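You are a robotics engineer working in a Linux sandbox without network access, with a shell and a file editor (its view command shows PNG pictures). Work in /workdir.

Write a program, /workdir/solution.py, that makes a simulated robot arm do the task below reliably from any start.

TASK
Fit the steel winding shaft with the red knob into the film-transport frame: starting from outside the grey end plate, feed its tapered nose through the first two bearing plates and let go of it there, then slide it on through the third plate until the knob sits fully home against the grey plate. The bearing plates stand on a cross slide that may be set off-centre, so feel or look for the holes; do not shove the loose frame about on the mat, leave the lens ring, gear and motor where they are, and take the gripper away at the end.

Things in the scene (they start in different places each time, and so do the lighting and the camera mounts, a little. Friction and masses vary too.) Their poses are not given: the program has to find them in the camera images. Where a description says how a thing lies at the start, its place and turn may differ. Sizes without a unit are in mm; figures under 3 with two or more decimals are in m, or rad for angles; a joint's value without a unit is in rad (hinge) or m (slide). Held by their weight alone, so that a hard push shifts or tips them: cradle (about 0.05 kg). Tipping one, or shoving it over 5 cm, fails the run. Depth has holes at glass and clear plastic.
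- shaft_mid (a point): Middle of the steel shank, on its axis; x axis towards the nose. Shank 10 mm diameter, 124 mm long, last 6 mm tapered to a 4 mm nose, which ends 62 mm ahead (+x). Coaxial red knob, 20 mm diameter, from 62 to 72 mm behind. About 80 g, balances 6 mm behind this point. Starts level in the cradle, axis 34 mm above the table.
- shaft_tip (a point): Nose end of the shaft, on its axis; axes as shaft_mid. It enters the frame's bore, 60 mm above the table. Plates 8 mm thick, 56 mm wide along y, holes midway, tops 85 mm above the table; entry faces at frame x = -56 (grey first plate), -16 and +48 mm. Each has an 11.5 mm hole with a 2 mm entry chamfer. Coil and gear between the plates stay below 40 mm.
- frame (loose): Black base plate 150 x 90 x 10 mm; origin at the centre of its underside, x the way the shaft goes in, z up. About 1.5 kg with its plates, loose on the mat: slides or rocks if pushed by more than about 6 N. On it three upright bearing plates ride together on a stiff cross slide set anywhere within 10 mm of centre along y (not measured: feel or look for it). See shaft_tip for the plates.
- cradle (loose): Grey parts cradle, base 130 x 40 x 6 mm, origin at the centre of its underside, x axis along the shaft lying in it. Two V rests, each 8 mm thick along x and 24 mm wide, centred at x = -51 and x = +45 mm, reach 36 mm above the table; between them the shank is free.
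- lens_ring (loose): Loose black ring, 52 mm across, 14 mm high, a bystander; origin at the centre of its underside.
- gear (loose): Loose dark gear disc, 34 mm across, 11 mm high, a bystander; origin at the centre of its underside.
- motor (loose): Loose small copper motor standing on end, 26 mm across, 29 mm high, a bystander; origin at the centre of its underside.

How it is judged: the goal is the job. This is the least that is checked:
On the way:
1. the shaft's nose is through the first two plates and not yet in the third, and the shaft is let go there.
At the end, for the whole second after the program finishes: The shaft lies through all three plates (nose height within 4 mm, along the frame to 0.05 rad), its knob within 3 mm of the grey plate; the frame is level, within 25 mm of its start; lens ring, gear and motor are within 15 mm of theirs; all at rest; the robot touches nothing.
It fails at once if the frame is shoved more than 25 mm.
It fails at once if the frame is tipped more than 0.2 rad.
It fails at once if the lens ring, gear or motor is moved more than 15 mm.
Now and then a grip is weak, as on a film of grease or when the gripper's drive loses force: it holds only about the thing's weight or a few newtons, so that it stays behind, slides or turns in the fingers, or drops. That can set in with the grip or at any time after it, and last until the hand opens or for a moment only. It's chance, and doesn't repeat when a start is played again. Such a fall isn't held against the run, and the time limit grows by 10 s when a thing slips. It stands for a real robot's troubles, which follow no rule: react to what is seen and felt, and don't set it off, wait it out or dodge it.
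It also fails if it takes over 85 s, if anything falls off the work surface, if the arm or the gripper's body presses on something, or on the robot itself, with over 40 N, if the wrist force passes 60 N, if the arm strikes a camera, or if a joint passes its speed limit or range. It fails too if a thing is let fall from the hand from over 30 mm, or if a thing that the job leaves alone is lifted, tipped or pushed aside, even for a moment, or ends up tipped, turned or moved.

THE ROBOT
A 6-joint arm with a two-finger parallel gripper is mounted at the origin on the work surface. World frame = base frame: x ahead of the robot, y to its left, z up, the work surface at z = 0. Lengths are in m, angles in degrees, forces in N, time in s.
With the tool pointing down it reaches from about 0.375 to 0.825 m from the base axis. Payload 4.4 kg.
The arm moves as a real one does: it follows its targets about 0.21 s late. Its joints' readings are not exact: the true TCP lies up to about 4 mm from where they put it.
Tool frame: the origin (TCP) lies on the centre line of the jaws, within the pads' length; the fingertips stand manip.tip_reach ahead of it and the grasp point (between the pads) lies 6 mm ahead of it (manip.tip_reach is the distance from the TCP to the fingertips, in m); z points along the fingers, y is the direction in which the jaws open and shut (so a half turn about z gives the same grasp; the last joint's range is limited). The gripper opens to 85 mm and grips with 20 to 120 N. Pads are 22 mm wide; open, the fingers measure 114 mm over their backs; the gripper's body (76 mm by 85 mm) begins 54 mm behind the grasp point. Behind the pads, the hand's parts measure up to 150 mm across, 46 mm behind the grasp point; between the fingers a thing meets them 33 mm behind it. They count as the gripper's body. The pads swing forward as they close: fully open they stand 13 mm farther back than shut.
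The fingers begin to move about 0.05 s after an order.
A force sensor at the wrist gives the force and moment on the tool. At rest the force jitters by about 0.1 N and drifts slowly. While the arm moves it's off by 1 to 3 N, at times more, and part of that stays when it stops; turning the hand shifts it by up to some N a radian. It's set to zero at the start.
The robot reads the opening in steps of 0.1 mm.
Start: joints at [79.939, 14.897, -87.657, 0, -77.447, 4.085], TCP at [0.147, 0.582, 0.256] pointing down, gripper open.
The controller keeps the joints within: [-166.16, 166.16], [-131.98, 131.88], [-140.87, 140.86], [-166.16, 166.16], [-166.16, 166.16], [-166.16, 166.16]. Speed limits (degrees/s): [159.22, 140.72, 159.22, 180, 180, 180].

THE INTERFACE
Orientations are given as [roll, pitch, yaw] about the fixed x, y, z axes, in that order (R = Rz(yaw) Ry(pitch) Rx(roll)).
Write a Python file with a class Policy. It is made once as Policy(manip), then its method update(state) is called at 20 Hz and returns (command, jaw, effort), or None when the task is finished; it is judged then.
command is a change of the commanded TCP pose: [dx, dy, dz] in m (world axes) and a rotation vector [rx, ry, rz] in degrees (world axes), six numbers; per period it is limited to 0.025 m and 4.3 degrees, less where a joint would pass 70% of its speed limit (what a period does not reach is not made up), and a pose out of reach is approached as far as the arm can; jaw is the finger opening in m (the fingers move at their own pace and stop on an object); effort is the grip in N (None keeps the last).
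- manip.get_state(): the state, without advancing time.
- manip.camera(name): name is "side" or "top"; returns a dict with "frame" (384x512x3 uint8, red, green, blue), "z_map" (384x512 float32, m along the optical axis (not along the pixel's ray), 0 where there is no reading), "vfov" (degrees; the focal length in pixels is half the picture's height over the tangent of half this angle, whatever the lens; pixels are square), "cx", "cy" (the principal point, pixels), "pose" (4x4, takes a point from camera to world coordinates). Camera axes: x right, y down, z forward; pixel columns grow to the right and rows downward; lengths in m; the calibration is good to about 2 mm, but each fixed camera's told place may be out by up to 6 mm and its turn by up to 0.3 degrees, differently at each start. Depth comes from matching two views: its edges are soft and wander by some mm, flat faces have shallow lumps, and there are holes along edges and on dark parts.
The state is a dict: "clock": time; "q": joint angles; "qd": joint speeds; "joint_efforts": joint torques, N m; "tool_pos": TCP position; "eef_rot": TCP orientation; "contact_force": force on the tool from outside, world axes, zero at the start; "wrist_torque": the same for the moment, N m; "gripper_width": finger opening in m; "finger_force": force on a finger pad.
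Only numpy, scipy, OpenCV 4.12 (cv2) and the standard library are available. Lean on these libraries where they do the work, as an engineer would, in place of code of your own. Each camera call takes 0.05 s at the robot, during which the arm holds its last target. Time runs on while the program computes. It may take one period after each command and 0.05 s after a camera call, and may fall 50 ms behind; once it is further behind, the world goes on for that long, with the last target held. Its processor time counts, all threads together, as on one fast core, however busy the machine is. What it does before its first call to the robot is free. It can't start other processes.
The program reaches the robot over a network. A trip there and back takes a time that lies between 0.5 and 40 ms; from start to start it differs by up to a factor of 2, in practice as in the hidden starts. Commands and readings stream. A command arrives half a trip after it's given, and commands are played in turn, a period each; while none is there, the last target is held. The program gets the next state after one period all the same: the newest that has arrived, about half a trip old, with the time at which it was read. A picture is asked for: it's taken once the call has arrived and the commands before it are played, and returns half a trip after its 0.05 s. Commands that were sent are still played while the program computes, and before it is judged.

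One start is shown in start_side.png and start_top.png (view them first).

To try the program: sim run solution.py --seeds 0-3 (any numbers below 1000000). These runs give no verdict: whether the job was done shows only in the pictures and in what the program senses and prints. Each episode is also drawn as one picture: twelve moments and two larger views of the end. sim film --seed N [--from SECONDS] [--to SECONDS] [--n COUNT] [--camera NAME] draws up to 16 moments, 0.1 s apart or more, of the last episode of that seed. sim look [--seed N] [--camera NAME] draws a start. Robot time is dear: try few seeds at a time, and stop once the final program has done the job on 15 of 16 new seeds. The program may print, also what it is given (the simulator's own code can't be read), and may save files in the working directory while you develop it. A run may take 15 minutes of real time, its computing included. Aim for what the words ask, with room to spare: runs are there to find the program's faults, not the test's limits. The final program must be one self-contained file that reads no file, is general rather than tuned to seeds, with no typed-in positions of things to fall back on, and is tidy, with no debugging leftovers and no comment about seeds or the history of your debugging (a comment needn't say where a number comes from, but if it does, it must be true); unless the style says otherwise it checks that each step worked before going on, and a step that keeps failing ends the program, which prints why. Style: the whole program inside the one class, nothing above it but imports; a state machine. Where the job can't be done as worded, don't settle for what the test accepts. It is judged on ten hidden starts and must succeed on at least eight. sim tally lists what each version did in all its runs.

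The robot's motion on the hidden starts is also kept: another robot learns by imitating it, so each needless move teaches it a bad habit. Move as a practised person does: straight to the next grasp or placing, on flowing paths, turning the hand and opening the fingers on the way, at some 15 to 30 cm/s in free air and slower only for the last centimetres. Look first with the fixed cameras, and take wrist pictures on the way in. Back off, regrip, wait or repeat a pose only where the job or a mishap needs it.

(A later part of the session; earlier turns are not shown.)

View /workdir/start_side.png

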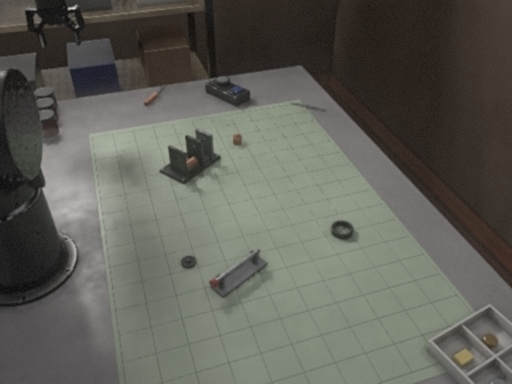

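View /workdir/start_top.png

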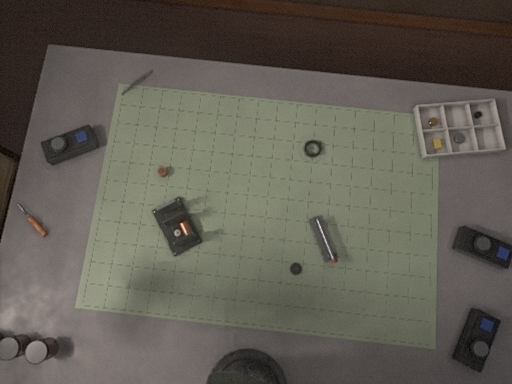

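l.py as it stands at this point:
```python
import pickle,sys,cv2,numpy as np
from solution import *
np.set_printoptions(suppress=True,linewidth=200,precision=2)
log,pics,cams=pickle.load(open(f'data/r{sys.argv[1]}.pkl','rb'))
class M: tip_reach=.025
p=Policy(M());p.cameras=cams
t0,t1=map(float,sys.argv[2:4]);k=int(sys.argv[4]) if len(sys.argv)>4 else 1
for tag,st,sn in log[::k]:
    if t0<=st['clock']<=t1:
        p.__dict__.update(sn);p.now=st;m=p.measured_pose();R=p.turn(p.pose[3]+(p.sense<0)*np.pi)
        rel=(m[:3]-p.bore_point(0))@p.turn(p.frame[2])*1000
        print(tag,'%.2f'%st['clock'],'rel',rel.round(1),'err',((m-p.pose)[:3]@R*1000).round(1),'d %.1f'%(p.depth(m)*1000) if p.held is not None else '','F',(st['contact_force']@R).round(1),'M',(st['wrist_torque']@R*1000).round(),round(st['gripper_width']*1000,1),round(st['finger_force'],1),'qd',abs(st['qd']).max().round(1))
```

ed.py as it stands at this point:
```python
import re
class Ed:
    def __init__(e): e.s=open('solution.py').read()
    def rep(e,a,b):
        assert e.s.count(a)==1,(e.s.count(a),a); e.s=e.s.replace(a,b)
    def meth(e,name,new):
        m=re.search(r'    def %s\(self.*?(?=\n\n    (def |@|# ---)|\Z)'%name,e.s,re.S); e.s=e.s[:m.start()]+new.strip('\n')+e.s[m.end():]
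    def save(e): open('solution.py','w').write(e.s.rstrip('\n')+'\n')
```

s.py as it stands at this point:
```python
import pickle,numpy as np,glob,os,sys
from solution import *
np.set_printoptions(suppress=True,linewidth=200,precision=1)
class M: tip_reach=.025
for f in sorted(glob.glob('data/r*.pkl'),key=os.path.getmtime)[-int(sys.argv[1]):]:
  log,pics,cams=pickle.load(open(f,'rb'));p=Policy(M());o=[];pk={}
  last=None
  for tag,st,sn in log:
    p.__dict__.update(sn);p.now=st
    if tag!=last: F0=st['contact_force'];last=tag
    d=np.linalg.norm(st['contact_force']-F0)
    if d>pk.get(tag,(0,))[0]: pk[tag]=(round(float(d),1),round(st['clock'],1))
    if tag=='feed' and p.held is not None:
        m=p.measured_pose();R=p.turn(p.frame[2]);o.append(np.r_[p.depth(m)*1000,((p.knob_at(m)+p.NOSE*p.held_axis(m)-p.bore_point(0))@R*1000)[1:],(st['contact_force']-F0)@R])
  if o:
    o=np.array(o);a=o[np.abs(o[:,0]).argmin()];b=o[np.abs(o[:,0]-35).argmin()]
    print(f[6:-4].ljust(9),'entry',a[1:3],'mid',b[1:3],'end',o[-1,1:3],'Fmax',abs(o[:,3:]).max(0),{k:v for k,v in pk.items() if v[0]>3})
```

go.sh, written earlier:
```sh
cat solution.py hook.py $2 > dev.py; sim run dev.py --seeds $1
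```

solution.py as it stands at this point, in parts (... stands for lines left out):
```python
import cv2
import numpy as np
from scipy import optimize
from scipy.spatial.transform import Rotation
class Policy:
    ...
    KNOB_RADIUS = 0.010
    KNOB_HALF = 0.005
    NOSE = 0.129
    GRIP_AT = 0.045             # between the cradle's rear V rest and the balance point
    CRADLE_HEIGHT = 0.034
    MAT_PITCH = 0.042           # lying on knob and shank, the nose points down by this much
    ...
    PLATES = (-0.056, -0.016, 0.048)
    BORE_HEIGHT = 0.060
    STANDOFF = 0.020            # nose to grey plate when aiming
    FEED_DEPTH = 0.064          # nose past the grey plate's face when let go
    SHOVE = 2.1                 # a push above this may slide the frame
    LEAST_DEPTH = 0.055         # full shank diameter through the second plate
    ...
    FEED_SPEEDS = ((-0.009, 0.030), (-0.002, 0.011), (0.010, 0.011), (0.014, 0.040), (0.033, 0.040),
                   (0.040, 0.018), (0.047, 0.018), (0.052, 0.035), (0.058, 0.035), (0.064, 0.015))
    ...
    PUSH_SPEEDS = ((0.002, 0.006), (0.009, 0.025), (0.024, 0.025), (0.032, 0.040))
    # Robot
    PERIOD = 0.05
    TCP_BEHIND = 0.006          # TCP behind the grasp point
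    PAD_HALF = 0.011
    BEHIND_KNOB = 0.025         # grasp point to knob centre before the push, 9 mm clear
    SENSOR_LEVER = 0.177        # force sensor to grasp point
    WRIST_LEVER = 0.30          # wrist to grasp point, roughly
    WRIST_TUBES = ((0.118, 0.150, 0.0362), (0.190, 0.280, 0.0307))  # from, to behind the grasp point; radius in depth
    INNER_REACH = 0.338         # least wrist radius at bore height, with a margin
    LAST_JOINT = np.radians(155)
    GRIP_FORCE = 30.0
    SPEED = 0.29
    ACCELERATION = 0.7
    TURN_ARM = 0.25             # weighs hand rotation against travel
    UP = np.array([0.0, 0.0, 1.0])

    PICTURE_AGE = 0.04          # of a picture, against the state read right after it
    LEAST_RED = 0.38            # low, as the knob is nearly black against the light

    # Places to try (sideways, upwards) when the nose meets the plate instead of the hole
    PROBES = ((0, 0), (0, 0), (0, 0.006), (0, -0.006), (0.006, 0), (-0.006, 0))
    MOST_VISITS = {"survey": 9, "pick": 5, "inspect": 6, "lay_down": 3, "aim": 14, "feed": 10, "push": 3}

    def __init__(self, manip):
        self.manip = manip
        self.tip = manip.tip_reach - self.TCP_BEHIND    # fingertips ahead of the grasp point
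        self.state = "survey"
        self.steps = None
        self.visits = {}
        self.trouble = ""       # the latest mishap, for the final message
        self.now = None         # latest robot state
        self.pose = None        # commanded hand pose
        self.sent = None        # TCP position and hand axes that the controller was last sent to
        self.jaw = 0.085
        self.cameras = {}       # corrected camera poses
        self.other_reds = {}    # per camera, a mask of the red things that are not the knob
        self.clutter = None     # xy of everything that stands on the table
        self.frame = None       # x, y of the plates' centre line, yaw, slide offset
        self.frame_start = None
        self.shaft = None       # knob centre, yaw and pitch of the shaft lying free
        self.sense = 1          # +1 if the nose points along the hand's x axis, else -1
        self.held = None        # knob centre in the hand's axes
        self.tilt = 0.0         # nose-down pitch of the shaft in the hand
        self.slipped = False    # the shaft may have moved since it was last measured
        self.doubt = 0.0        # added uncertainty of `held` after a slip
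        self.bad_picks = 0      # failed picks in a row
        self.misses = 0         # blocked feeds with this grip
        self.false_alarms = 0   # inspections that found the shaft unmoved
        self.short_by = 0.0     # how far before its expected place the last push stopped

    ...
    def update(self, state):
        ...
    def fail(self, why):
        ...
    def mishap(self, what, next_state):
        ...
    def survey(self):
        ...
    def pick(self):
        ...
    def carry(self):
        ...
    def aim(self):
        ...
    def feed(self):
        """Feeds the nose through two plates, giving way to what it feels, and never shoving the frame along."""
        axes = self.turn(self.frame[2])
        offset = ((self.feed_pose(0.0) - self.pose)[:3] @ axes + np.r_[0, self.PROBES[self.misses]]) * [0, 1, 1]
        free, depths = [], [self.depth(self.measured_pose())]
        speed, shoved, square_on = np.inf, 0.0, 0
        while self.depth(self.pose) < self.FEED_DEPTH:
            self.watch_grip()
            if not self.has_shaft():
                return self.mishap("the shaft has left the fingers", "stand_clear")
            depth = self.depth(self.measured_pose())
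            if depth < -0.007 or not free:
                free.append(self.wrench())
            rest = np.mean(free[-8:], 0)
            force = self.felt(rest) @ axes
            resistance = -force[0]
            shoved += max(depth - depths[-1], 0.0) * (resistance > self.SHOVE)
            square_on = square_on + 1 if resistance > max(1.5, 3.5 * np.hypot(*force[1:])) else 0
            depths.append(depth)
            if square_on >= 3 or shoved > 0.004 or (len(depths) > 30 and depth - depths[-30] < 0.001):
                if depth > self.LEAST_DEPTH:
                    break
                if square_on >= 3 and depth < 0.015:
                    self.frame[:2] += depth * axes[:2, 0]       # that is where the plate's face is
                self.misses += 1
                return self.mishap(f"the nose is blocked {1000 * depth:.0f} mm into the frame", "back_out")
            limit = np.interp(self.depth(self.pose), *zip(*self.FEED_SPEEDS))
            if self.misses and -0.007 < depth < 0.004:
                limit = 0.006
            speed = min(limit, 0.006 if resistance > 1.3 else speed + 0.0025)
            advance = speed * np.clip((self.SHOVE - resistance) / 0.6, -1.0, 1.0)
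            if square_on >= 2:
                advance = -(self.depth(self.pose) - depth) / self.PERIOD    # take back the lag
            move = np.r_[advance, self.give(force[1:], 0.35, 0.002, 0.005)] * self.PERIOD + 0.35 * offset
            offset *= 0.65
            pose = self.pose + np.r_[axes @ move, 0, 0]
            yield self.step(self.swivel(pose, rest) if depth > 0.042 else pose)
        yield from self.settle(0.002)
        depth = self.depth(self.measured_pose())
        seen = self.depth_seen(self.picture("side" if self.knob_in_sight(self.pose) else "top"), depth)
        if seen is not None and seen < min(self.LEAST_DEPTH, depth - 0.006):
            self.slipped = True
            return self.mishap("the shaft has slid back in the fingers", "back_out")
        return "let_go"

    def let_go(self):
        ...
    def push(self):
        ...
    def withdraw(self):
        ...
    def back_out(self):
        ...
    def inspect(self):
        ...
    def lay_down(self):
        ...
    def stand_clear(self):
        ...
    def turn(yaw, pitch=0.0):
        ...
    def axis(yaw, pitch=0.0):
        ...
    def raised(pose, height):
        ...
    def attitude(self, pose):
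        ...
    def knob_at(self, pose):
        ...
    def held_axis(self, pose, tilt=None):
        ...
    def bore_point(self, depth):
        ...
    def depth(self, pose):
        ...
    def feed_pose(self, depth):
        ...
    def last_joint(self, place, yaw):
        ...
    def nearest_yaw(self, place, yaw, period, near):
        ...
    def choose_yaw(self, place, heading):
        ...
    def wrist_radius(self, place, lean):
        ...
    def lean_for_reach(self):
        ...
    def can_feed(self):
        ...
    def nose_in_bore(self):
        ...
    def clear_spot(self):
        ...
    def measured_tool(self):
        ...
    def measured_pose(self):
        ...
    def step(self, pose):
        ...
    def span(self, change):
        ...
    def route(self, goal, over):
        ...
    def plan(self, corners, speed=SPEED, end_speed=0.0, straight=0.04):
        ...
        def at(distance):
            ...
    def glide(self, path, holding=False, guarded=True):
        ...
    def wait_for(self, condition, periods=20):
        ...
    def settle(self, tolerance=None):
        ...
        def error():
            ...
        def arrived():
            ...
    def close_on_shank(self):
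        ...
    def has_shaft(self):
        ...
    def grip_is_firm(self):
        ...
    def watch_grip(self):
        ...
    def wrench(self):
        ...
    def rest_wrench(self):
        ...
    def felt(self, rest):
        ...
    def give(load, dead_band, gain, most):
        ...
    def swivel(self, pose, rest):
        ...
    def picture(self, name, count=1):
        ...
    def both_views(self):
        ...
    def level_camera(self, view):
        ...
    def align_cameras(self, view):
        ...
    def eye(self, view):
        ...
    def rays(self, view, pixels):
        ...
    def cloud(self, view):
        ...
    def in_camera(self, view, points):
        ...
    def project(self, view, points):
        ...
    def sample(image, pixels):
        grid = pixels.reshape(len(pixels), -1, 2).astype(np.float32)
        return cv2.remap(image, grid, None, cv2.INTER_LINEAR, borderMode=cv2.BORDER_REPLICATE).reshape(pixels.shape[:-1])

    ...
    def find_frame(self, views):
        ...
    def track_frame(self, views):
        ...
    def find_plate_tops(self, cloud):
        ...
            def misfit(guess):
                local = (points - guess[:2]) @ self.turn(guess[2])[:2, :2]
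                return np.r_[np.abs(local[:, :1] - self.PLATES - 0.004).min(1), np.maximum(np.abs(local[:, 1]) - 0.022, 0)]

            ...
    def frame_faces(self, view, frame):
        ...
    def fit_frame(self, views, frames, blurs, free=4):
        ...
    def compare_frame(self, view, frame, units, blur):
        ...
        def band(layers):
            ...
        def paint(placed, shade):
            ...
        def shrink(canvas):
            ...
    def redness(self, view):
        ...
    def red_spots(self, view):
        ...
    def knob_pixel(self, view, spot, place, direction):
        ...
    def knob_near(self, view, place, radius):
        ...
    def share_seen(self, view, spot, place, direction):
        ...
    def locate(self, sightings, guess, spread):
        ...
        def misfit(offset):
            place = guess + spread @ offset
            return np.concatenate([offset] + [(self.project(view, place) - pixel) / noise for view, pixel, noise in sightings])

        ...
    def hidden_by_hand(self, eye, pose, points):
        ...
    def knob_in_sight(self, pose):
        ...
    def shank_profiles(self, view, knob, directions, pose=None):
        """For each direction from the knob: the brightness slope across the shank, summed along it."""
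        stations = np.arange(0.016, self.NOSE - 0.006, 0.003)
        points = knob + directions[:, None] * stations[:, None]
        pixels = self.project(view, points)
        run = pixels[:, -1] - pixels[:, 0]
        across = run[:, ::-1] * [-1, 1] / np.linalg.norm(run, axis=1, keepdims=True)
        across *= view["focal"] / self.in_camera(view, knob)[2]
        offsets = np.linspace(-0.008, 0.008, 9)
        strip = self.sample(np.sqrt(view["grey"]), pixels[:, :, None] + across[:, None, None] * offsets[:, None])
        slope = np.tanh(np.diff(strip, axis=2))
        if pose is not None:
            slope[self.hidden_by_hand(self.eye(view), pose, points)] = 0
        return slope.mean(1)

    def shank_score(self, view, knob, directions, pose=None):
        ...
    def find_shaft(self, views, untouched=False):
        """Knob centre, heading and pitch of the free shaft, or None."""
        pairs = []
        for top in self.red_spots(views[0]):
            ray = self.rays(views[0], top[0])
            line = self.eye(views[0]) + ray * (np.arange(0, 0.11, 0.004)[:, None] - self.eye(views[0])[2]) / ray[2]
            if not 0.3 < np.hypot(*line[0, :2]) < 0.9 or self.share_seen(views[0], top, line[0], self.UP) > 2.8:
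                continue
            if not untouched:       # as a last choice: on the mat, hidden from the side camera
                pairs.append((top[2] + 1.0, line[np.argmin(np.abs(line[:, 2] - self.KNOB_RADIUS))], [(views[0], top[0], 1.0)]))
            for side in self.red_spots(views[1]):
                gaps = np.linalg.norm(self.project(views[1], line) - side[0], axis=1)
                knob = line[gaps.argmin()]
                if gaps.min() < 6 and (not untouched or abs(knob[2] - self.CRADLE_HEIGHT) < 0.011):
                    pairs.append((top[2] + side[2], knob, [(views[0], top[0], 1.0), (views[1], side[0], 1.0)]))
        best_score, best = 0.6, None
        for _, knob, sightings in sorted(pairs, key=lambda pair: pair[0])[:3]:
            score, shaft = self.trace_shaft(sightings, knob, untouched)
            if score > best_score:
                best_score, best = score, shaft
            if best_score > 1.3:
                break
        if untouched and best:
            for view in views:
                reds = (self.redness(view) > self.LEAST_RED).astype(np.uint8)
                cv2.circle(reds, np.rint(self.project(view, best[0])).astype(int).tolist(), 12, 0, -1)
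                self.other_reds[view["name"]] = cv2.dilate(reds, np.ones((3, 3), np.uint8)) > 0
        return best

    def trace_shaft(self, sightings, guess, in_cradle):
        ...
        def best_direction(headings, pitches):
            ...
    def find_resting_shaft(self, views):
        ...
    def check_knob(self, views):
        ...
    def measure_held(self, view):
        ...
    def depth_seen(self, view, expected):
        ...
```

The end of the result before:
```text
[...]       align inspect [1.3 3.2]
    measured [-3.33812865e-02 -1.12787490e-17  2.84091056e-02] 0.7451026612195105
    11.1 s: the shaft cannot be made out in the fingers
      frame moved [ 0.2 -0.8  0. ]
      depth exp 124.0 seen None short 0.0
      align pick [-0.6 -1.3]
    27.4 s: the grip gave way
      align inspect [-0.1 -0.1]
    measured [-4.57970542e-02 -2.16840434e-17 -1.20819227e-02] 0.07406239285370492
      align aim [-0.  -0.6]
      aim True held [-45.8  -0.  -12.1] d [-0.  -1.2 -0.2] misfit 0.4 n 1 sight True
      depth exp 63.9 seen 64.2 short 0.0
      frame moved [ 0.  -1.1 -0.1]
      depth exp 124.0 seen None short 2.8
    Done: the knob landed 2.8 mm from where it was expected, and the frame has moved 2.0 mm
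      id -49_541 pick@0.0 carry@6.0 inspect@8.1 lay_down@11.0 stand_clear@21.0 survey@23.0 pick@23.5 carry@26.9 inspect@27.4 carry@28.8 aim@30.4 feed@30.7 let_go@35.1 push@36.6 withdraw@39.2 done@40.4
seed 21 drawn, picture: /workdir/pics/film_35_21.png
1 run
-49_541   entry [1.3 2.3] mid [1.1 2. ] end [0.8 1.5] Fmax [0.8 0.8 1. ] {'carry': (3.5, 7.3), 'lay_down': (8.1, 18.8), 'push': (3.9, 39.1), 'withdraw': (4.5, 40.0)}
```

```bash
cd /workdir; wc -l solution.py; grep -o 'def [a-z_]*' solution.py | sort | uniq -d; python3 l.py -49_541 11 21.2 10; sed -n 288,620p solution.py
```

```text
1099 solution.py
def misfit
lay_down 11.18 rel [-152.7   11.1   92.5] err [ 1.1 -1.2  5.5] d -23.8 F [ 0.2 -1.5 -1. ] M [11. 29. 25.] 8.7 33.1 qd 10.0
lay_down 11.68 rel [-154.3   13.7   74.6] err [1.4 1.9 7.4] d -25.4 F [ 0.2 -0.6 -1.2] M [24. 15. 29.] 8.7 33.1 qd 5.2
lay_down 12.18 rel [-154.3   13.7   68.1] err [1.5 1.9 9.7] d -25.4 F [ 0.1 -0.9 -0.5] M [28. 17. 32.] 8.7 33.1 qd 2.5
lay_down 12.68 rel [-159.     7.6   52.3] err [7.5 0.2 6.4] d -30.0 F [-0.5 -0.6 -0.6] M [23. 16. 38.] 8.7 33.1 qd 4.6
lay_down 13.18 rel [-170.4   -0.6   42.2] err [8.5 1.2 8.8] d -41.5 F [ 0.3 -1.1 -0.9] M [20. 21. 22.] 8.7 33.1 qd 4.6
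lay_down 13.68 rel [-181.6  -10.5   29.2] err [8.5 0.8 8.4] d -52.7 F [ 0.  -1.2 -0.7] M [18. 21.  7.] 8.7 33.1 qd 4.3
lay_down 14.18 rel [-193.2  -20.    16.8] err [8.5 0.8 8.4] d -64.2 F [ 0.8 -0.8 -0.5] M [22. 32. 18.] 8.7 33.1 qd 4.1
lay_down 14.68 rel [-204.8  -29.6    4.3] err [8.5 0.9 8.4] d -75.8 F [-0.1 -0.9 -0.7] M [14. 14. 28.] 8.7 33.1 qd 3.9
lay_down 15.18 rel [-216.3  -38.9   -6.4] err [8.7 1.1 4.2] d -87.3 F [ 0.7 -0.9  4.5] M [  60. -599.   41.] 8.7 32.5 qd 3.7
lay_down 15.68 rel [-222.4  -43.    -9.1] err [1.4 1.9 5. ] d -93.5 F [-0.3 -1.8  6.8] M [-201. -260.  -48.] 8.7 32.3 qd 1.1
lay_down 16.18 rel [-222.5  -42.3   -9.3] err [1.8 2.5 4.5] d -93.6 F [-0.6 -2.   7.1] M [-218. -260.  -54.] 8.7 32.4 qd 0.2
lay_down 16.68 rel [-222.5  -42.3   -9.3] err [1.8 2.5 4.2] d -93.6 F [-0.7 -2.1  7. ] M [-217. -259.  -45.] 8.7 32.4 qd 0.1
lay_down 17.18 rel [-222.5  -42.3   -9.3] err [1.8 2.5 3.8] d -93.6 F [-0.6 -1.9  7.2] M [-211. -254.  -51.] 8.7 32.4 qd 0.1
lay_down 17.68 rel [-222.5  -42.3   -9.3] err [1.8 2.5 3.5] d -93.6 F [-0.6 -2.1  7.1] M [-203. -253.  -49.] 8.7 32.4 qd 0.1
lay_down 18.18 rel [-222.5  -42.3   -9.4] err [1.8 2.5 3.2] d -93.6 F [-0.6 -1.9  7.1] M [-208. -263.  -51.] 8.7 32.4 qd 0.2
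lay_down 18.68 rel [-222.5  -42.3   -9.3] err [1.8 2.5 2.9] d -93.6 F [-0.6 -2.   7.1] M [-205. -266.  -49.] 8.7 32.4 qd 0.1
lay_down 19.18 rel [-222.5  -42.3   -9.3] err [1.8 2.5 2.6] d -93.6 F [-0.6 -2.1  7.2] M [-217. -261.  -32.] 8.7 32.4 qd 0.1
lay_down 19.68 rel [-222.5  -42.3   -9.3] err [1.8 2.5 2.3] d -93.6 F [-0.7 -2.2  7. ] M [-212. -262.  -49.] 8.7 32.4 qd 0.1
lay_down 20.18 rel [-222.5  -42.3   -9.3] err [1.8 2.5 2.2] d -93.6 F [-0.8 -2.1  7.1] M [-218. -262.  -37.] 8.7 32.4 qd 0.1
lay_down 20.68 rel [-222.5  -42.3   -9.4] err [1.7 2.5 2.2] d -93.6 F [ 0.4 -1.1 -0.3] M [19. 27. 26.] 9.9 0.8 qd 0.1
stand_clear 21.18 rel [-222.4  -44.1   -9.4] err [ 0.7  1.1 -5.6]  F [ 0.5 -0.9  0.3] M [26. 19. 28.] 36.0 0.0 qd 1.0
            move[2] += 0.1 * move[0]        # rising a little: pads that drag the knob down would wedge the shaft
            yield self.step(self.pose + np.r_[axes @ move, 0, 0])
        return "withdraw"

    def withdraw(self):
        """Takes the hand away and checks that the knob is home."""
        backward = np.r_[-self.axis(self.frame[2]), 0, 0]
        yield self.step(self.pose + 0.003 * backward)
        back = self.pose + 0.025 * backward
        yield from self.glide(self.plan([back, self.raised(back, 0.20)], straight=0.006))
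        yield from self.settle(0.02)
        view = self.picture("side", 2)
        self.track_frame([view])
        home = self.NOSE - self.KNOB_HALF
        seen = self.depth_seen(view, home)
        if self.short_by > 0.006 or (seen is not None and seen < home - 0.005):
            return self.mishap("the knob is not home", "stand_clear")
        print(f"Done: the knob landed {1000 * abs(self.short_by):.1f} mm from where it was expected,",
              f"and the frame has moved {1000 * np.linalg.norm(self.frame[:2] - self.frame_start):.1f} mm")
        return "done"

    def back_out(self):
        """Draws the nose back out of the frame for another try."""
        depth = self.depth(self.pose)
        goal = self.pose - np.r_[(depth + self.STANDOFF) * self.axis(self.frame[2]), 0, 0]
        if (yield from self.glide(self.plan([goal], speed=0.07), holding=True)) == "lost":
            return self.mishap("the shaft has left the fingers", "stand_clear")
        return "inspect" if self.slipped or self.misses in (1, len(self.PROBES)) else "aim"

    def inspect(self):
        """Shows the shaft side-on to the camera over bare mat, and measures how it sits in the fingers."""
        goal = self.clear_spot()
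        stop = yield from self.glide(self.route(goal, goal), holding=True)
        yield from self.settle()
        if stop == "lost" or not self.has_shaft():
            return self.mishap("the shaft has left the fingers", "stand_clear")
        view = self.picture("side", 2)
        self.align_cameras(view)
        if self.misses:
            self.track_frame([view, self.picture("top", 2)])
        if not self.measure_held(view):
            self.held, self.tilt = 0.02 * self.UP, 1.4      # a shaft that hangs from its knob hides it
            return self.mishap("the shaft cannot be made out in the fingers", "lay_down")
        if not (self.grip_is_firm() and self.can_feed()) or self.misses >= len(self.PROBES):
            return self.mishap("the shaft needs a fresh grip", "lay_down")
        return "carry"

    def lay_down(self):
        """Lays a badly held shaft on the mat below, its low end trailing, to grip it afresh."""
        knob = self.knob_at(self.pose) - self.pose[:3]
        low = min(knob, knob + self.NOSE * self.held_axis(self.pose), key=lambda end: end[2])
        along = self.axis(self.pose[3])
        trail = -along if low @ along > 0 else along
        slack = np.linalg.norm(low) - np.hypot(*low[:2])
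        level = self.tip + 0.003
        goal = self.pose.copy()
        goal[2] = min(goal[2], max(0.02 - low[2], level + 0.01))
        yield from self.glide(self.plan([goal], speed=0.15), holding=True)
        yield from self.settle(0.003)
        rest = yield from self.rest_wrench()
        travel = 0.0
        for _ in range(160):
            load = self.felt(rest)[2]
            if not self.has_shaft() or self.pose[2] <= level or (load > 7.0 and self.pose[2] < level + 0.015):
                break
            sink = 0.025 * np.clip((8.0 - load) / 5.0, -0.5, 1.0)
            drag = 0.03 if self.pose[2] + low[2] < 0.01 and travel < slack else 0.0
            travel += drag * self.PERIOD
            yield self.step(self.pose + np.r_[(drag * trail - sink * self.UP) * self.PERIOD, 0, 0])
        yield from self.settle(0.002)
        for self.jaw in np.r_[np.arange(0.010, 0.016, 0.001), 0.02, 0.028]:
            yield np.zeros(6)
        return "stand_clear"

    def stand_clear(self):
        """Lifts the empty hand and swings the arm aside, so that both cameras see where the shaft lies."""
        self.held = None
        self.jaw = 0.036
        yield from self.wait_for(lambda: self.now["gripper_width"] > 0.026)
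        here = self.measured_pose()
        bearing = np.arctan2(here[1], here[0])
        swing = min(bearing + 0.6, 1.35) - bearing
        goal = np.r_[0.5 * self.axis(bearing + swing) + 0.22 * self.UP, here[3] + swing, 0.0]
        yield from self.glide(self.plan([self.raised(self.pose, 0.16), goal]), guarded=False)
        yield from self.settle(0.01)
        return "survey"

    # ------------------------------------------------------------------ geometry

    @staticmethod
    def turn(yaw, pitch=0.0):
        return Rotation.from_euler("ZY", [yaw, pitch]).as_matrix()

    @staticmethod
    def axis(yaw, pitch=0.0):
        """Unit vectors for headings and nose-down pitches."""
        yaw, pitch = np.broadcast_arrays(yaw, pitch)
        return np.stack([np.cos(yaw) * np.cos(pitch), np.sin(yaw) * np.cos(pitch), -np.sin(pitch)], -1)

    @staticmethod
    def raised(pose, height):
        return np.r_[pose[:2], max(pose[2], height), pose[3:]]

    def attitude(self, pose):
        return self.turn(pose[3], pose[4])

    def knob_at(self, pose):
        return pose[:3] + self.attitude(pose) @ self.held

    def held_axis(self, pose, tilt=None):
        tilt = self.tilt if tilt is None else tilt
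        return self.axis(pose[3] + (self.sense < 0) * np.pi, tilt + self.sense * pose[4])

    def bore_point(self, depth):
        """The point on the bore's axis that lies `depth` past the grey plate's face."""
        return np.r_[self.frame[:2], self.BORE_HEIGHT] + (self.PLATES[0] + depth) * self.axis(self.frame[2])

    def depth(self, pose):
        """How far the held shaft's nose is past the grey plate's face."""
        return (self.knob_at(pose) - self.bore_point(0)) @ self.axis(self.frame[2]) + self.NOSE

    def feed_pose(self, depth):
        """The hand pose that holds the shaft on the bore's axis with its nose at `depth`."""
        knob = self.bore_point(depth - self.NOSE)
        yaw = self.nearest_yaw(knob, self.frame[2] + (self.sense < 0) * np.pi, 2 * np.pi, self.pose[3])
        lean = -self.sense * self.tilt
        return np.r_[knob - self.turn(yaw, lean) @ self.held, yaw, lean]

    def last_joint(self, place, yaw):
        return np.arctan2(place[1], place[0]) + 0.09 - yaw      # the arm's plane lies a little left of the hand

    def nearest_yaw(self, place, yaw, period, near):
        """Of the yaws that repeat with `period`, the one nearest to `near` within the last joint's range."""
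        options = yaw + period * np.arange(-4, 5)
        excess = np.maximum(np.abs(self.last_joint(place, options)) - self.LAST_JOINT, 0)
        return options[np.argmin(np.abs(options - near) + 1000 * excess)]

    def choose_yaw(self, place, heading):
        """The way round to take the shaft that suits the frame as well, with the least turning."""
        entry = self.bore_point(-self.NOSE)
        best = None
        for sense in (1, -1):
            flip = (sense < 0) * np.pi
            first = self.nearest_yaw(place, heading + flip, 2 * np.pi, self.pose[3])
            second = self.nearest_yaw(entry, self.frame[2] + flip, 2 * np.pi, first)
            widest = max(abs(self.last_joint(place, first)), abs(self.last_joint(entry, second)))
            cost = abs(first - self.pose[3]) + abs(second - first) + 1000 * max(widest - self.LAST_JOINT, 0)
            if best is None or cost < best[0]:
                best = (cost, first, sense)
        return best[1:]

    def wrist_radius(self, place, lean):
        return np.hypot(*(place + self.WRIST_LEVER * np.sin(lean) * self.axis(self.frame[2]))[:2])

    def lean_for_reach(self):
        """The least lean towards the nose that lets the arm reach the aiming pose of a frame near its base."""
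        place = self.bore_point(self.GRIP_AT - self.NOSE - self.STANDOFF)
        leans = np.arange(0, 0.25, 0.005)
        return next((lean for lean in leans if self.wrist_radius(place, lean) >= self.INNER_REACH), leans[-1])

    def can_feed(self):
        """Whether the shaft, held as it is, can be levelled and fed in with the fingers clear of the plate."""
        lean = -self.tilt
        free = self.NOSE - np.linalg.norm(self.held) - self.PAD_HALF - 0.02 * abs(np.sin(lean))
        reach = self.wrist_radius(self.feed_pose(-self.STANDOFF)[:3], lean)
        return abs(lean) < 0.27 and free > self.LEAST_DEPTH + 0.004 and reach > self.INNER_REACH - 0.012

    def nose_in_bore(self):
        """How deep the free shaft's nose sticks in the bore; 0 if it lies elsewhere."""
        knob, heading, pitch = self.shaft
        nose = (knob + self.NOSE * self.axis(heading, pitch) - self.bore_point(0)) @ self.turn(self.frame[2])
        in_line = np.abs(nose[1:]).max() < 0.015 and np.cos(heading - self.frame[2]) > 0.95
        return nose[0] if in_line and 0 < nose[0] < 0.14 else 0.0

    def clear_spot(self):
        """A nearby pose, side-on to the side camera, with bare mat under the shaft and behind it."""
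        radius, bearing = np.meshgrid(np.arange(0.47, 0.69, 0.03), np.arange(-0.7, 0.6, 0.05))
        spots = (radius[..., None] * self.axis(bearing)).reshape(-1, 3) + 0.15 * self.UP
        sights = spots - self.cameras["side"][:3, 3]
        behind = spots - sights * spots[:, 2:] / sights[:, 2:]
        room = [np.linalg.norm(places[:, None, :2] - self.clutter, axis=2).min(1) for places in (spots, behind)]
        merit = np.minimum(room[0], 0.12) + 0.5 * np.minimum(room[1], 0.09)
        best = np.argmax(merit - 0.1 * np.linalg.norm(spots - self.pose[:3], axis=1))
        across = np.arctan2(sights[best, 1], sights[best, 0]) + np.pi / 2
        return np.r_[spots[best], self.nearest_yaw(spots[best], across, np.pi, self.pose[3]), 0.0]

    # ------------------------------------------------------------------ motion and touch

    def measured_tool(self):
        """The TCP's position and the hand's axes, with z pointing back up the fingers."""
        return self.now["tool_pos"], Rotation.from_euler("xyz", self.now["eef_rot"], degrees=True).as_matrix() * [1, -1, -1]

    def measured_pose(self):
        tcp, axes = self.measured_tool()
        yaw = np.arctan2(axes[1, 0], axes[0, 0])
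        if self.pose is not None:
            yaw += 2 * np.pi * np.round((self.pose[3] - yaw) / (2 * np.pi))
        return np.r_[tcp - self.TCP_BEHIND * axes[:, 2], yaw, -np.arcsin(axes[2, 0])]

    def step(self, pose):
        """The command that takes the hand's target to `pose`."""
        axes = self.attitude(pose)
        tcp = pose[:3] + self.TCP_BEHIND * axes[:, 2]
        command = np.r_[tcp - self.sent[0], Rotation.from_matrix(axes @ self.sent[1].T).as_rotvec(degrees=True)]
        self.pose, self.sent = np.array(pose), (tcp, axes)
        return command

    def span(self, change):
        return np.maximum(np.linalg.norm(change[..., :3], axis=-1),
                          self.TURN_ARM * np.linalg.norm(change[..., 3:], axis=-1))

    def route(self, goal, over):
        """Up, across and down to `goal` by way of `over`, clear of the frame and the robot's base."""
        line = np.linspace(self.pose[:3], over[:3], 30)
        height = over[2]
        if np.hypot(*(line[:, :2] - self.frame[:2]).T).min() < 0.11:
            height = max(height, 0.18 if self.held is not None else 0.14)
        corners = [self.raised(self.pose, height), self.raised(over, height), goal]
        radii = np.hypot(line[:, 0], line[:, 1])
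        if radii.min() < min(0.39, radii[0] - 0.01, radii[-1] - 0.01):
            middle = (corners[0] + corners[1]) / 2
            middle[:2] *= 0.47 / np.hypot(*middle[:2])
            corners.insert(1, middle)
        return self.plan(corners)

    def plan(self, corners, speed=SPEED, end_speed=0.0, straight=0.04):
        """One pose per period along the corners, rounded off except for `straight` at both ends."""
        knots = [self.pose]
        for corner in corners:
            if self.span(corner - knots[-1]) > 0.002:
                knots.append(corner)
        knots = knots[:-1] + [corners[-1]] if len(knots) > 1 else [self.pose, corners[-1]]
        outline = [knots[0]]
        blend = np.linspace(0, 1, 40)[:, None]
        for i in range(1, len(knots) - 1):
            cuts = []
            for j in (i - 1, i + 1):
                length = self.span(knots[j] - knots[i])
                cut = max(length - straight, 0.2 * length) if j in (0, len(knots) - 1) else length / 2
                cuts.append(knots[i] + (knots[j] - knots[i]) * min(cut, 0.25) / length)
            outline.extend((1 - blend) ** 2 * cuts[0] + 2 * blend * (1 - blend) * knots[i] + blend ** 2 * cuts[1])
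        outline = np.array(outline + [knots[-1]])
        along = np.r_[0, np.cumsum(self.span(np.diff(outline, axis=0)) + 1e-9)]

        def at(distance):
            return np.stack([np.interp(distance, along, column) for column in outline.T], 1)

        marks, gap = np.linspace(0, along[-1], 20 + int(along[-1] / 0.005), retstep=True)
        bend = np.linalg.norm(np.gradient(np.gradient(at(marks)[:, :3], gap, axis=0), gap, axis=0), axis=1)
        limit = np.minimum(speed, np.sqrt(self.ACCELERATION / (bend + 1e-6)))
        limit = np.minimum(limit, 0.04 + 4.0 * (marks[-1] - marks))
        limit[0], limit[-1] = 0.0, end_speed
        pace = np.sqrt((limit ** 2 + 2 * self.ACCELERATION * np.abs(marks[:, None] - marks)).min(1))
        times = np.r_[0, np.cumsum(2 * gap / (pace[1:] + pace[:-1]))]
        ticks = np.linspace(0, times[-1], int(times[-1] / self.PERIOD) + 2)[1:]
        return at(np.interp(ticks, times, marks))

    def glide(self, path, holding=False, guarded=True):
        """Plays a path. Returns "contact", "slip" or "lost" if it had to stop, else None."""
        force, start = self.now["contact_force"].copy(), self.now["tool_pos"]
        for pose in path:
            lifting_off = holding and np.linalg.norm(self.now["tool_pos"] - start) < 0.005
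            if holding:
                steady = not self.slipped
                self.watch_grip()
                if not self.has_shaft():
                    return "lost"
                if self.state == "carry" and steady and self.slipped:
                    return "slip"
            if guarded and not lifting_off and np.linalg.norm(self.now["contact_force"] - force) > 12.0:
                target = self.measured_pose()
                for pose in np.linspace(self.pose, target, 2 + int(self.span(target - self.pose) / 0.014))[1:]:
                    yield self.step(pose)
                return "contact"
            force += (0.05 + 0.95 * lifting_off) * (self.now["contact_force"] - force)
            yield self.step(pose)
        return None

    def wait_for(self, condition, periods=20):
        for _ in range(periods):
            if condition():
                return True
            yield np.zeros(6)
        return condition()

    def settle(self, tolerance=None):
        """Waits for the lagging arm to come within `tolerance` of its target, or by default to rest."""
        def error():
            tcp, axes = self.measured_tool()
            angle = Rotation.from_matrix(axes @ self.sent[1].T).magnitude()
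            return max(np.linalg.norm(tcp - self.sent[0]), self.TURN_ARM * angle)

        def arrived():
            return error() < tolerance if tolerance else error() < 0.003 and np.abs(self.now["qd"]).max() < 1.0

        for _ in range(2):
            if (yield from self.wait_for(arrived, 14)) or error() < 0.004:
                return
            self.sent = self.measured_tool()    # the controller has cut the move short: ask for the rest
            yield self.step(self.pose)

    def close_on_shank(self):
        """Shuts the fingers gently. The lift begins as they meet, so the shaft is not pressed onto its support."""
        yield self.step(self.raised(self.pose, self.measured_pose()[2]))
        while self.jaw > 0.008:
            self.jaw -= 0.003
            yield self.step(self.raised(self.pose, self.pose[2] + 0.001 * (self.jaw < 0.014)))
        self.jaw = 0.0
        yield from self.wait_for(lambda: self.now["finger_force"] > 0.8 * self.GRIP_FORCE, 10)

    def has_shaft(self):
        return 0.005 < self.now["gripper_width"] < 0.013

    def grip_is_firm(self):
        return self.now["finger_force"] > 0.5 * self.GRIP_FORCE

    def watch_grip(self):
        self.slipped = self.slipped or not self.grip_is_firm()

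    def wrench(self):
        return np.r_[self.now["contact_force"], self.now["wrist_torque"]]

    def rest_wrench(self):
        readings = [self.wrench()]
        for _ in range(2):
            yield np.zeros(6)
            readings.append(self.wrench())
        return np.mean(readings, 0)

    def felt(self, rest):
        """Force on the hand since `rest`. Across the hand's heading the moment gives it with less noise."""
        change = self.wrench() - rest
        axes = self.turn(self.pose[3])
```

```bash
cd /workdir; python3 - <<'E'
from ed import Ed
e=Ed()
e.rep("""            sink = 0.025 * np.clip((8.0 - load) / 5.0, -0.5, 1.0)
""","""            if load > 2.5:
                self.jaw = 0.0095       # a light pinch, in which the shaft can turn
            sink = 0.025 * np.clip((12.0 - load) / 6.0, -0.5, 1.0)
""")
e.rep("speed=SPEED, end_speed=0.0, straight","speed=SPEED, straight")
e.rep("limit[0], limit[-1] = 0.0, end_speed","limit[[0, -1]] = 0.0")
e.rep("""        for self.jaw in np.r_[np.arange(0.010, 0.016, 0.001), 0.02, 0.028]:
""","""        for width in np.r_[np.arange(0.010, 0.016, 0.001), 0.02, 0.028]:
            self.jaw = width
""")
e.rep("""        return self.now["tool_pos"], Rotation.from_euler("xyz", self.now["eef_rot"], degrees=True).as_matrix() * [1, -1, -1]""","""        tool = Rotation.from_euler("xyz", self.now["eef_rot"], degrees=True).as_matrix()
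        return self.now["tool_pos"], tool * [1, -1, -1]""")
e.rep("""        return cv2.remap(image, grid, None, cv2.INTER_LINEAR, borderMode=cv2.BORDER_REPLICATE).reshape(pixels.shape[:-1])""","""        values = cv2.remap(image, grid, None, cv2.INTER_LINEAR, borderMode=cv2.BORDER_REPLICATE)
        return values.reshape(pixels.shape[:-1])""")
e.rep("""                return np.r_[np.abs(local[:, :1] - self.PLATES - 0.004).min(1), np.maximum(np.abs(local[:, 1]) - 0.022, 0)]""","""                off_plate = np.abs(local[:, :1] - self.PLATES - 0.004).min(1)
                return np.r_[off_plate, np.maximum(np.abs(local[:, 1]) - 0.022, 0)]""")
e.rep("""            return np.concatenate([offset] + [(self.project(view, place) - pixel) / noise for view, pixel, noise in sightings])""","""            errors = [(self.project(view, place) - pixel) / noise for view, pixel, noise in sightings]
            return np.concatenate([offset] + errors)""")
e.rep("""                pairs.append((top[2] + 1.0, line[np.argmin(np.abs(line[:, 2] - self.KNOB_RADIUS))], [(views[0], top[0], 1.0)]))""","""                knob = line[np.argmin(np.abs(line[:, 2] - self.KNOB_RADIUS))]
                pairs.append((top[2] + 1.0, knob, [(views[0], top[0], 1.0)]))""")
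e.rep("    WRIST_TUBES = ((0.118, 0.150, 0.0362), (0.190, 0.280, 0.0307))  # from, to behind the grasp point; radius in depth\n","")
e.rep("    PICTURE_AGE =","    # Cameras. The wrist's two round parts: from and to behind the grasp point, and radius for the depth fit\n    WRIST_TUBES = ((0.118, 0.150, 0.0362), (0.190, 0.280, 0.0307))\n    PICTURE_AGE =")
e.rep("the brightness slope across the shank, summed along it","the brightness slope across the shank, averaged along it")
e.rep("giving way to what it feels, and never shoving the frame along","giving way to what it feels; backs out if it is blocked")
e.rep("self.frame_start = None\n","self.frame_start = None  # its x, y at the start\n")
e.save()
E
awk 'length>120{print FNR": "length}' solution.py; cat solution.py hook.py sab_tilt.py | sed 's/-0.45, 0.45/-0.75, 0.45/' > dev.py; sim run dev.py --seeds 23-23; f=$(ls -t data/r*|head -1); f=${f#data/r}; python3 l.py ${f%.pkl} 9 22 8 | grep lay_
```

```bash
cd /workdir; sim run solution.py --seeds 100-103
```

```text
seed 23: ran (37.75 s, 0.51 s of it while the program computed)
  peaks (forces smoothed over 0.04 s; joint_speed as a share of its limit): {'wrist_N': 2.94, 'joint_speed': 0.7}
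  printed:
      align pick [-2.1 -2.4]
    8.2 s: the knob is not where the hand should have it
      align inspect [5.6 3.7]
    measured [-3.10190947e-02  1.30104261e-17  2.61133963e-02] 0.6917429601292145
    11.0 s: the shaft cannot be made out in the fingers
      frame moved [-0.3 -0.1  0.1]
      depth exp 124.0 seen None short 0.0
      align pick [ 0.1 -0.2]
      align aim [-1.4  0.3]
      aim True held [-45.3   0.  -12.8] d [-1.2  0.5  0.1] misfit 1.5 n 1 sight False
      depth exp 65.3 seen 64.1 short 0.0
      frame moved [ 1.  -0.9  0.6]
      depth exp 124.0 seen None short 0.1
    Done: the knob landed 0.1 mm from where it was expected, and the frame has moved 1.2 mm
      id -51_558 pick@0.0 carry@6.0 inspect@8.1 lay_down@10.9 stand_clear@17.2 survey@19.3 pick@19.8 carry@23.1 aim@25.0 feed@25.7 let_go@30.5 push@31.9 withdraw@35.1 done@36.3
seed 23 drawn, picture: /workdir/pics/film_36_23.png
1 run
lay_down 11.46 rel [-134.7  -22.    87.5] err [ 2.4  0.8 19.5] d -5.8 F [-0.5 -3.  -0.8] M [19.  1. 32.] 8.9 29.4 qd 9.8
lay_down 11.86 rel [-135.2  -25.6   66.4] err [-0.4 -1.6  0.6] d -6.2 F [-1.1 -4.  -0.9] M [ 6. 21. 27.] 8.9 29.4 qd 1.1
lay_down 12.26 rel [-134.9  -23.4   64.5] err [ 2.8 -0.2  8.6] d -6.0 F [-1.6 -3.7 -0.6] M [ 9. 13. 41.] 8.9 29.4 qd 2.9
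lay_down 12.66 rel [-139.3  -29.3   51.1] err [ 7.6 -1.6  5.2] d -10.4 F [-0.9 -4.3 -0.7] M [18. 12. 36.] 8.9 29.4 qd 4.8
lay_down 13.06 rel [-148.4  -36.3   42.2] err [ 8.1 -1.   6.3] d -19.5 F [-1.3 -3.7 -1.3] M [ 5.  6. 34.] 8.9 29.4 qd 4.6
lay_down 13.46 rel [-157.1  -44.1   32.5] err [ 8.4 -1.2  6.6] d -28.2 F [-1.3 -3.9 -1.2] M [13. 13. 41.] 8.9 29.4 qd 4.4
lay_down 13.86 rel [-166.2  -51.8   22.8] err [ 8.6 -1.   7. ] d -37.3 F [-0.6 -4.2 -0.8] M [19.  7. 29.] 8.9 29.4 qd 4.1
lay_down 14.26 rel [-175.3  -59.7   12.7] err [ 8.5 -1.   6.8] d -46.3 F [-1.3 -3.9 -1.2] M [13. 16. 40.] 8.9 29.4 qd 4.1
lay_down 14.66 rel [-184.4  -67.6    2.7] err [ 8.4 -1.   6.9] d -55.4 F [-1.4 -4.  -0.6] M [22. 13. 38.] 8.9 29.4 qd 4.1
lay_down 15.06 rel [-193.4  -75.3   -7.1] err [ 8.6 -0.8  7. ] d -64.5 F [-0.9 -4.   1. ] M [  20. -191.   24.] 9.5 9.6 qd 4.2
lay_down 15.46 rel [-201.2  -81.5  -16.2] err [ 1.6 -0.5  7.9] d -72.3 F [-1.9 -4.1  1.1] M [-35. -68.  14.] 9.5 9.2 qd 3.4
lay_down 15.86 rel [-201.5  -82.4  -27.2] err [ 0.8 -0.9  6.9] d -72.6 F [-1.3 -3.5  0.8] M [ 59. -70.  49.] 9.5 8.8 qd 4.8
lay_down 16.26 rel [-201.6  -82.5  -36.8] err [ 0.7 -0.9  2.3] d -72.7 F [-1.3 -3.8  0.3] M [ 39. -52.  35.] 9.5 8.6 qd 2.4
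lay_down 16.66 rel [-201.6  -82.7  -38.9] err [ 0.5 -1.1  0.2] d -72.7 F [-1.3 -4.   0.4] M [ -5. -54.  24.] 9.5 8.6 qd 0.1
lay_down 17.06 rel [-201.6  -82.7  -38.9] err [ 0.6 -1.   0.2] d -72.7 F [-1.3 -4.  -0.1] M [13.  7. 30.] 12.9 0.0 qd 0.2
```

```text
seed 100: ran (21.22 s, 0.17 s of it while the program computed)
  peaks (forces smoothed over 0.04 s; joint_speed as a share of its limit): {'wrist_N': 3.59, 'joint_speed': 0.29}
  printed:
    Done: the knob landed 1.4 mm from where it was expected, and the frame has moved 0.7 mm
seed 101: ran (18.63 s, 0.13 s of it while the program computed)
  peaks (forces smoothed over 0.04 s; joint_speed as a share of its limit): {'wrist_N': 5.44, 'joint_speed': 0.24}
  printed:
    Done: the knob landed 0.2 mm from where it was expected, and the frame has moved 0.5 mm
seed 102: ran (25.79 s, 0.42 s of it while the program computed)
  peaks (forces smoothed over 0.04 s; joint_speed as a share of its limit): {'wrist_N': 2.73, 'joint_speed': 0.41}
  printed:
    5.2 s: the grip gave way
    5.9 s: the shaft has left the fingers
    Done: the knob landed 1.2 mm from where it was expected, and the frame has moved 1.6 mm
seed 103: ran (19.56 s, 0.33 s of it while the program computed)
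  peaks (forces smoothed over 0.04 s; joint_speed as a share of its limit): {'wrist_N': 2.59, 'joint_speed': 0.29}
  printed:
    Done: the knob landed 2.1 mm from where it was expected, and the frame has moved 1.3 mm
seed 100 drawn, picture: /workdir/pics/film_40_100.png
seed 101 drawn, picture: /workdir/pics/film_40_101.png
seed 102 drawn, picture: /workdir/pics/film_40_102.png
seed 103 drawn, picture: /workdir/pics/film_40_103.png
4 run
```

```bash
cd /workdir; sim run solution.py --seeds 104-109 | grep -v drawn
```

View /workdir/pics/film_40_102.png

```text
seed 104: ran (26.46 s, 0.22 s of it while the program computed)
  peaks (forces smoothed over 0.04 s; joint_speed as a share of its limit): {'wrist_N': 3.82, 'joint_speed': 0.39}
  printed:
    9.3 s: the nose is blocked 7 mm into the frame
    Done: the knob landed 4.8 mm from where it was expected, and the frame has moved 7.5 mm
seed 105: ran (19.55 s, 0.16 s of it while the program computed)
  peaks (forces smoothed over 0.04 s; joint_speed as a share of its limit): {'wrist_N': 3.55, 'joint_speed': 0.24}
  printed:
    Done: the knob landed 0.2 mm from where it was expected, and the frame has moved 1.0 mm
seed 106: ran (20.62 s, 0.16 s of it while the program computed)
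  peaks (forces smoothed over 0.04 s; joint_speed as a share of its limit): {'wrist_N': 3.1, 'joint_speed': 0.25}
  printed:
    Done: the knob landed 1.2 mm from where it was expected, and the frame has moved 1.0 mm
seed 107: ran (20.07 s, 0.16 s of it while the program computed)
  peaks (forces smoothed over 0.04 s; joint_speed as a share of its limit): {'wrist_N': 2.81, 'joint_speed': 0.29}
  printed:
    Done: the knob landed 0.7 mm from where it was expected, and the frame has moved 0.9 mm
seed 108: ran (19.45 s, 0.21 s of it while the program computed)
  peaks (forces smoothed over 0.04 s; joint_speed as a share of its limit): {'wrist_N': 3.97, 'joint_speed': 0.27}
  printed:
    Done: the knob landed 2.0 mm from where it was expected, and the frame has moved 1.0 mm
seed 109: ran (34.02 s, 0.33 s of it while the program computed)
  peaks (forces smoothed over 0.04 s; joint_speed as a share of its limit): {'wrist_N': 3.17, 'joint_speed': 0.48}
  printed:
    10.1 s: the nose is blocked -1 mm into the frame
    16.4 s: the nose is blocked -0 mm into the frame
    18.8 s: the nose is blocked -0 mm into the frame
    21.3 s: the nose is blocked 1 mm into the frame
    Done: the knob landed 1.8 mm from where it was expected, and the frame has moved 4.0 mm
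6 run
```

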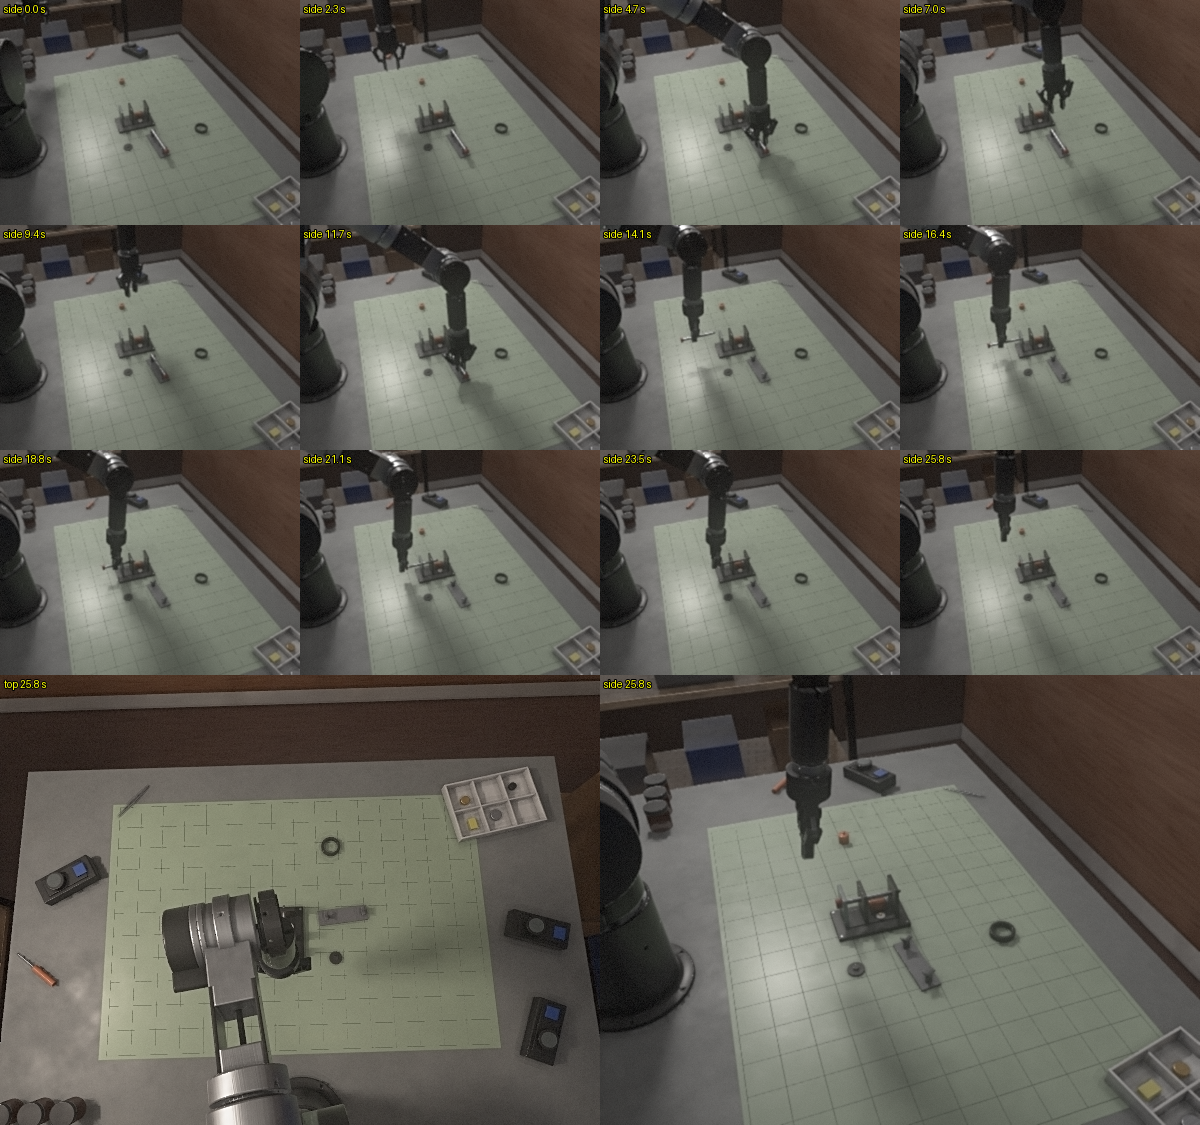

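```bash
cd /workdir; sh go.sh 109-109;  sh go.sh 104-104; python3 s.py 2
```

```text
seed 109: ran (57.33 s, 0.76 s of it while the program computed)
  peaks (forces smoothed over 0.04 s; joint_speed as a share of its limit): {'wrist_N': 5.04, 'joint_speed': 0.48}
  printed:
      align pick [-0.7 -3.6]
      align aim [-0.1 -1. ]
      aim True held [-45.   -0.   -1.4] d [-0.  0.  0.] misfit 0.0 n 0 sight False
    10.0 s: the nose is blocked -2 mm into the frame
      align inspect [ 1.1 -0.6]
      frame moved [ 2.3 -2.1  0.3]
      measure True [-44.9   0.   -2.1] tilt 0.0->0.3
      align aim [-1.3  0.7]
      aim True held [-44.9   0.   -2.1] d [ 0. -0. -0.] misfit 0.0 n 0 sight False
    16.1 s: the nose is blocked -2 mm into the frame
      align aim [-0.1  0.3]
      aim True held [-44.9  -0.   -2.1] d [-0. -0. -0.] misfit 0.0 n 0 sight False
    18.6 s: the nose is blocked 1 mm into the frame
      align aim [1.2 0.1]
      aim True held [-44.9  -0.   -2.1] d [-0. -0.  0.] misfit 0.0 n 0 sight False
    21.1 s: the nose is blocked 0 mm into the frame
      align aim [-0.2 -0.7]
      aim True held [-44.9  -0.   -2.1] d [ 0. -0.  0.] misfit 0.0 n 0 sight False
    23.5 s: the nose is blocked 0 mm into the frame
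      align aim [-0.7  0. ]
      aim True held [-44.9  -0.   -2.1] d [ 0. -0.  0.] misfit 0.0 n 0 sight False
    25.9 s: the nose is blocked 1 mm into the frame
      align inspect [ 1.7 -0.2]
      frame moved [ 1.6 -2.   0.2]
      measure True [-44.3  -0.   -1.3] tilt 0.3->-0.7
    28.8 s: the shaft needs a fresh grip
      frame moved [-0.3 -0.7 -0.1]
      depth exp 124.0 seen None short 0.0
      align pick [-1.6  0.3]
      align aim [-0.9  0.6]
      aim True held [-44.6  -0.   -6.3] d [0. 0. 0.] misfit 0.0 n 0 sight False
    40.9 s: the nose is blocked -1 mm into the frame
      align inspect [ 3.  -1.7]
      frame moved [ 1.3 -2.2 -0. ]
      measure True [-42.6  -0.  -15.1] tilt 0.0->-2.8
      align aim [-1.5  1.4]
      aim True held [-42.6  -0.  -15.1] d [ 1.5 -2.6 -0.5] misfit 2.6 n 1 sight False
      depth exp 63.5 seen 65.0 short 0.0
      frame moved [ 1.7 -0.  -0.5]
      depth exp 124.0 seen None short 2.7
    Done: the knob landed 2.7 mm from where it was expected, and the frame has moved 7.6 mm
      id -63_487 pick@0.0 carry@5.2 aim@8.6 feed@8.9 back_out@10.0 inspect@10.4 carry@12.6 aim@14.6 feed@14.9 back_out@16.1 aim@16.5 feed@17.0 back_out@18.6 aim@19.0 feed@19.6 back_out@21.1 aim@21.5 feed@21.9 back_out@23.5 aim@23.9 feed@24.4 back_out@25.9 inspect@26.3 lay_down@28.5 stand_clear@31.2 survey@33.6 pick@34.0 carry@37.4 aim@39.5 feed@39.8 back_out@40.9 inspect@41.3 carry@43.5 aim@45.5 feed@45.9 let_go@50.6 push@52.0 withdraw@54.7 done@55.8
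seed 109 drawn, picture: /workdir/pics/film_47_109.png
1 run
seed 104: ran (19.0 s, 0.12 s of it while the program computed)
  peaks (forces smoothed over 0.04 s; joint_speed as a share of its limit): {'wrist_N': 3.06, 'joint_speed': 0.24}
  printed:
      align pick [ 0.6 -5.9]
      align aim [ 1.5 -0.2]
      aim True held [-44.9  -0.   -1.1] d [-0.6 -1.   0.1] misfit 1.3 n 2 sight True
      depth exp 63.1 seen 65.3 short 0.0
      frame moved [ 0.9  3.1 -0.2]
      depth exp 124.0 seen 122.9 short -1.1
    Done: the knob landed 1.1 mm from where it was expected, and the frame has moved 3.3 mm
      id 69_525 pick@0.0 carry@5.0 aim@7.2 feed@7.6 let_go@11.7 push@13.2 withdraw@16.4 done@17.6
seed 104 drawn, picture: /workdir/pics/film_48_104.png
1 run
-63_487   entry [-5.9  0.5] mid [1.6 2. ] end [0.7 2.4] Fmax [4.1 3.1 4.7] {'carry': (3.9, 39.4), 'feed': (4.9, 50.5), 'back_out': (3.7, 19.0), 'let_go': (5.5, 51.2), 'push': (4.4, 54.6), 'withdraw': (4.4, 55.6)}
69_525    entry [-0.6  0.8] mid [0.4 0.5] end [0.5 0.5] Fmax [1.1 1.  0.6] {'push': (3.5, 16.3), 'withdraw': (4.3, 17.4)}
```

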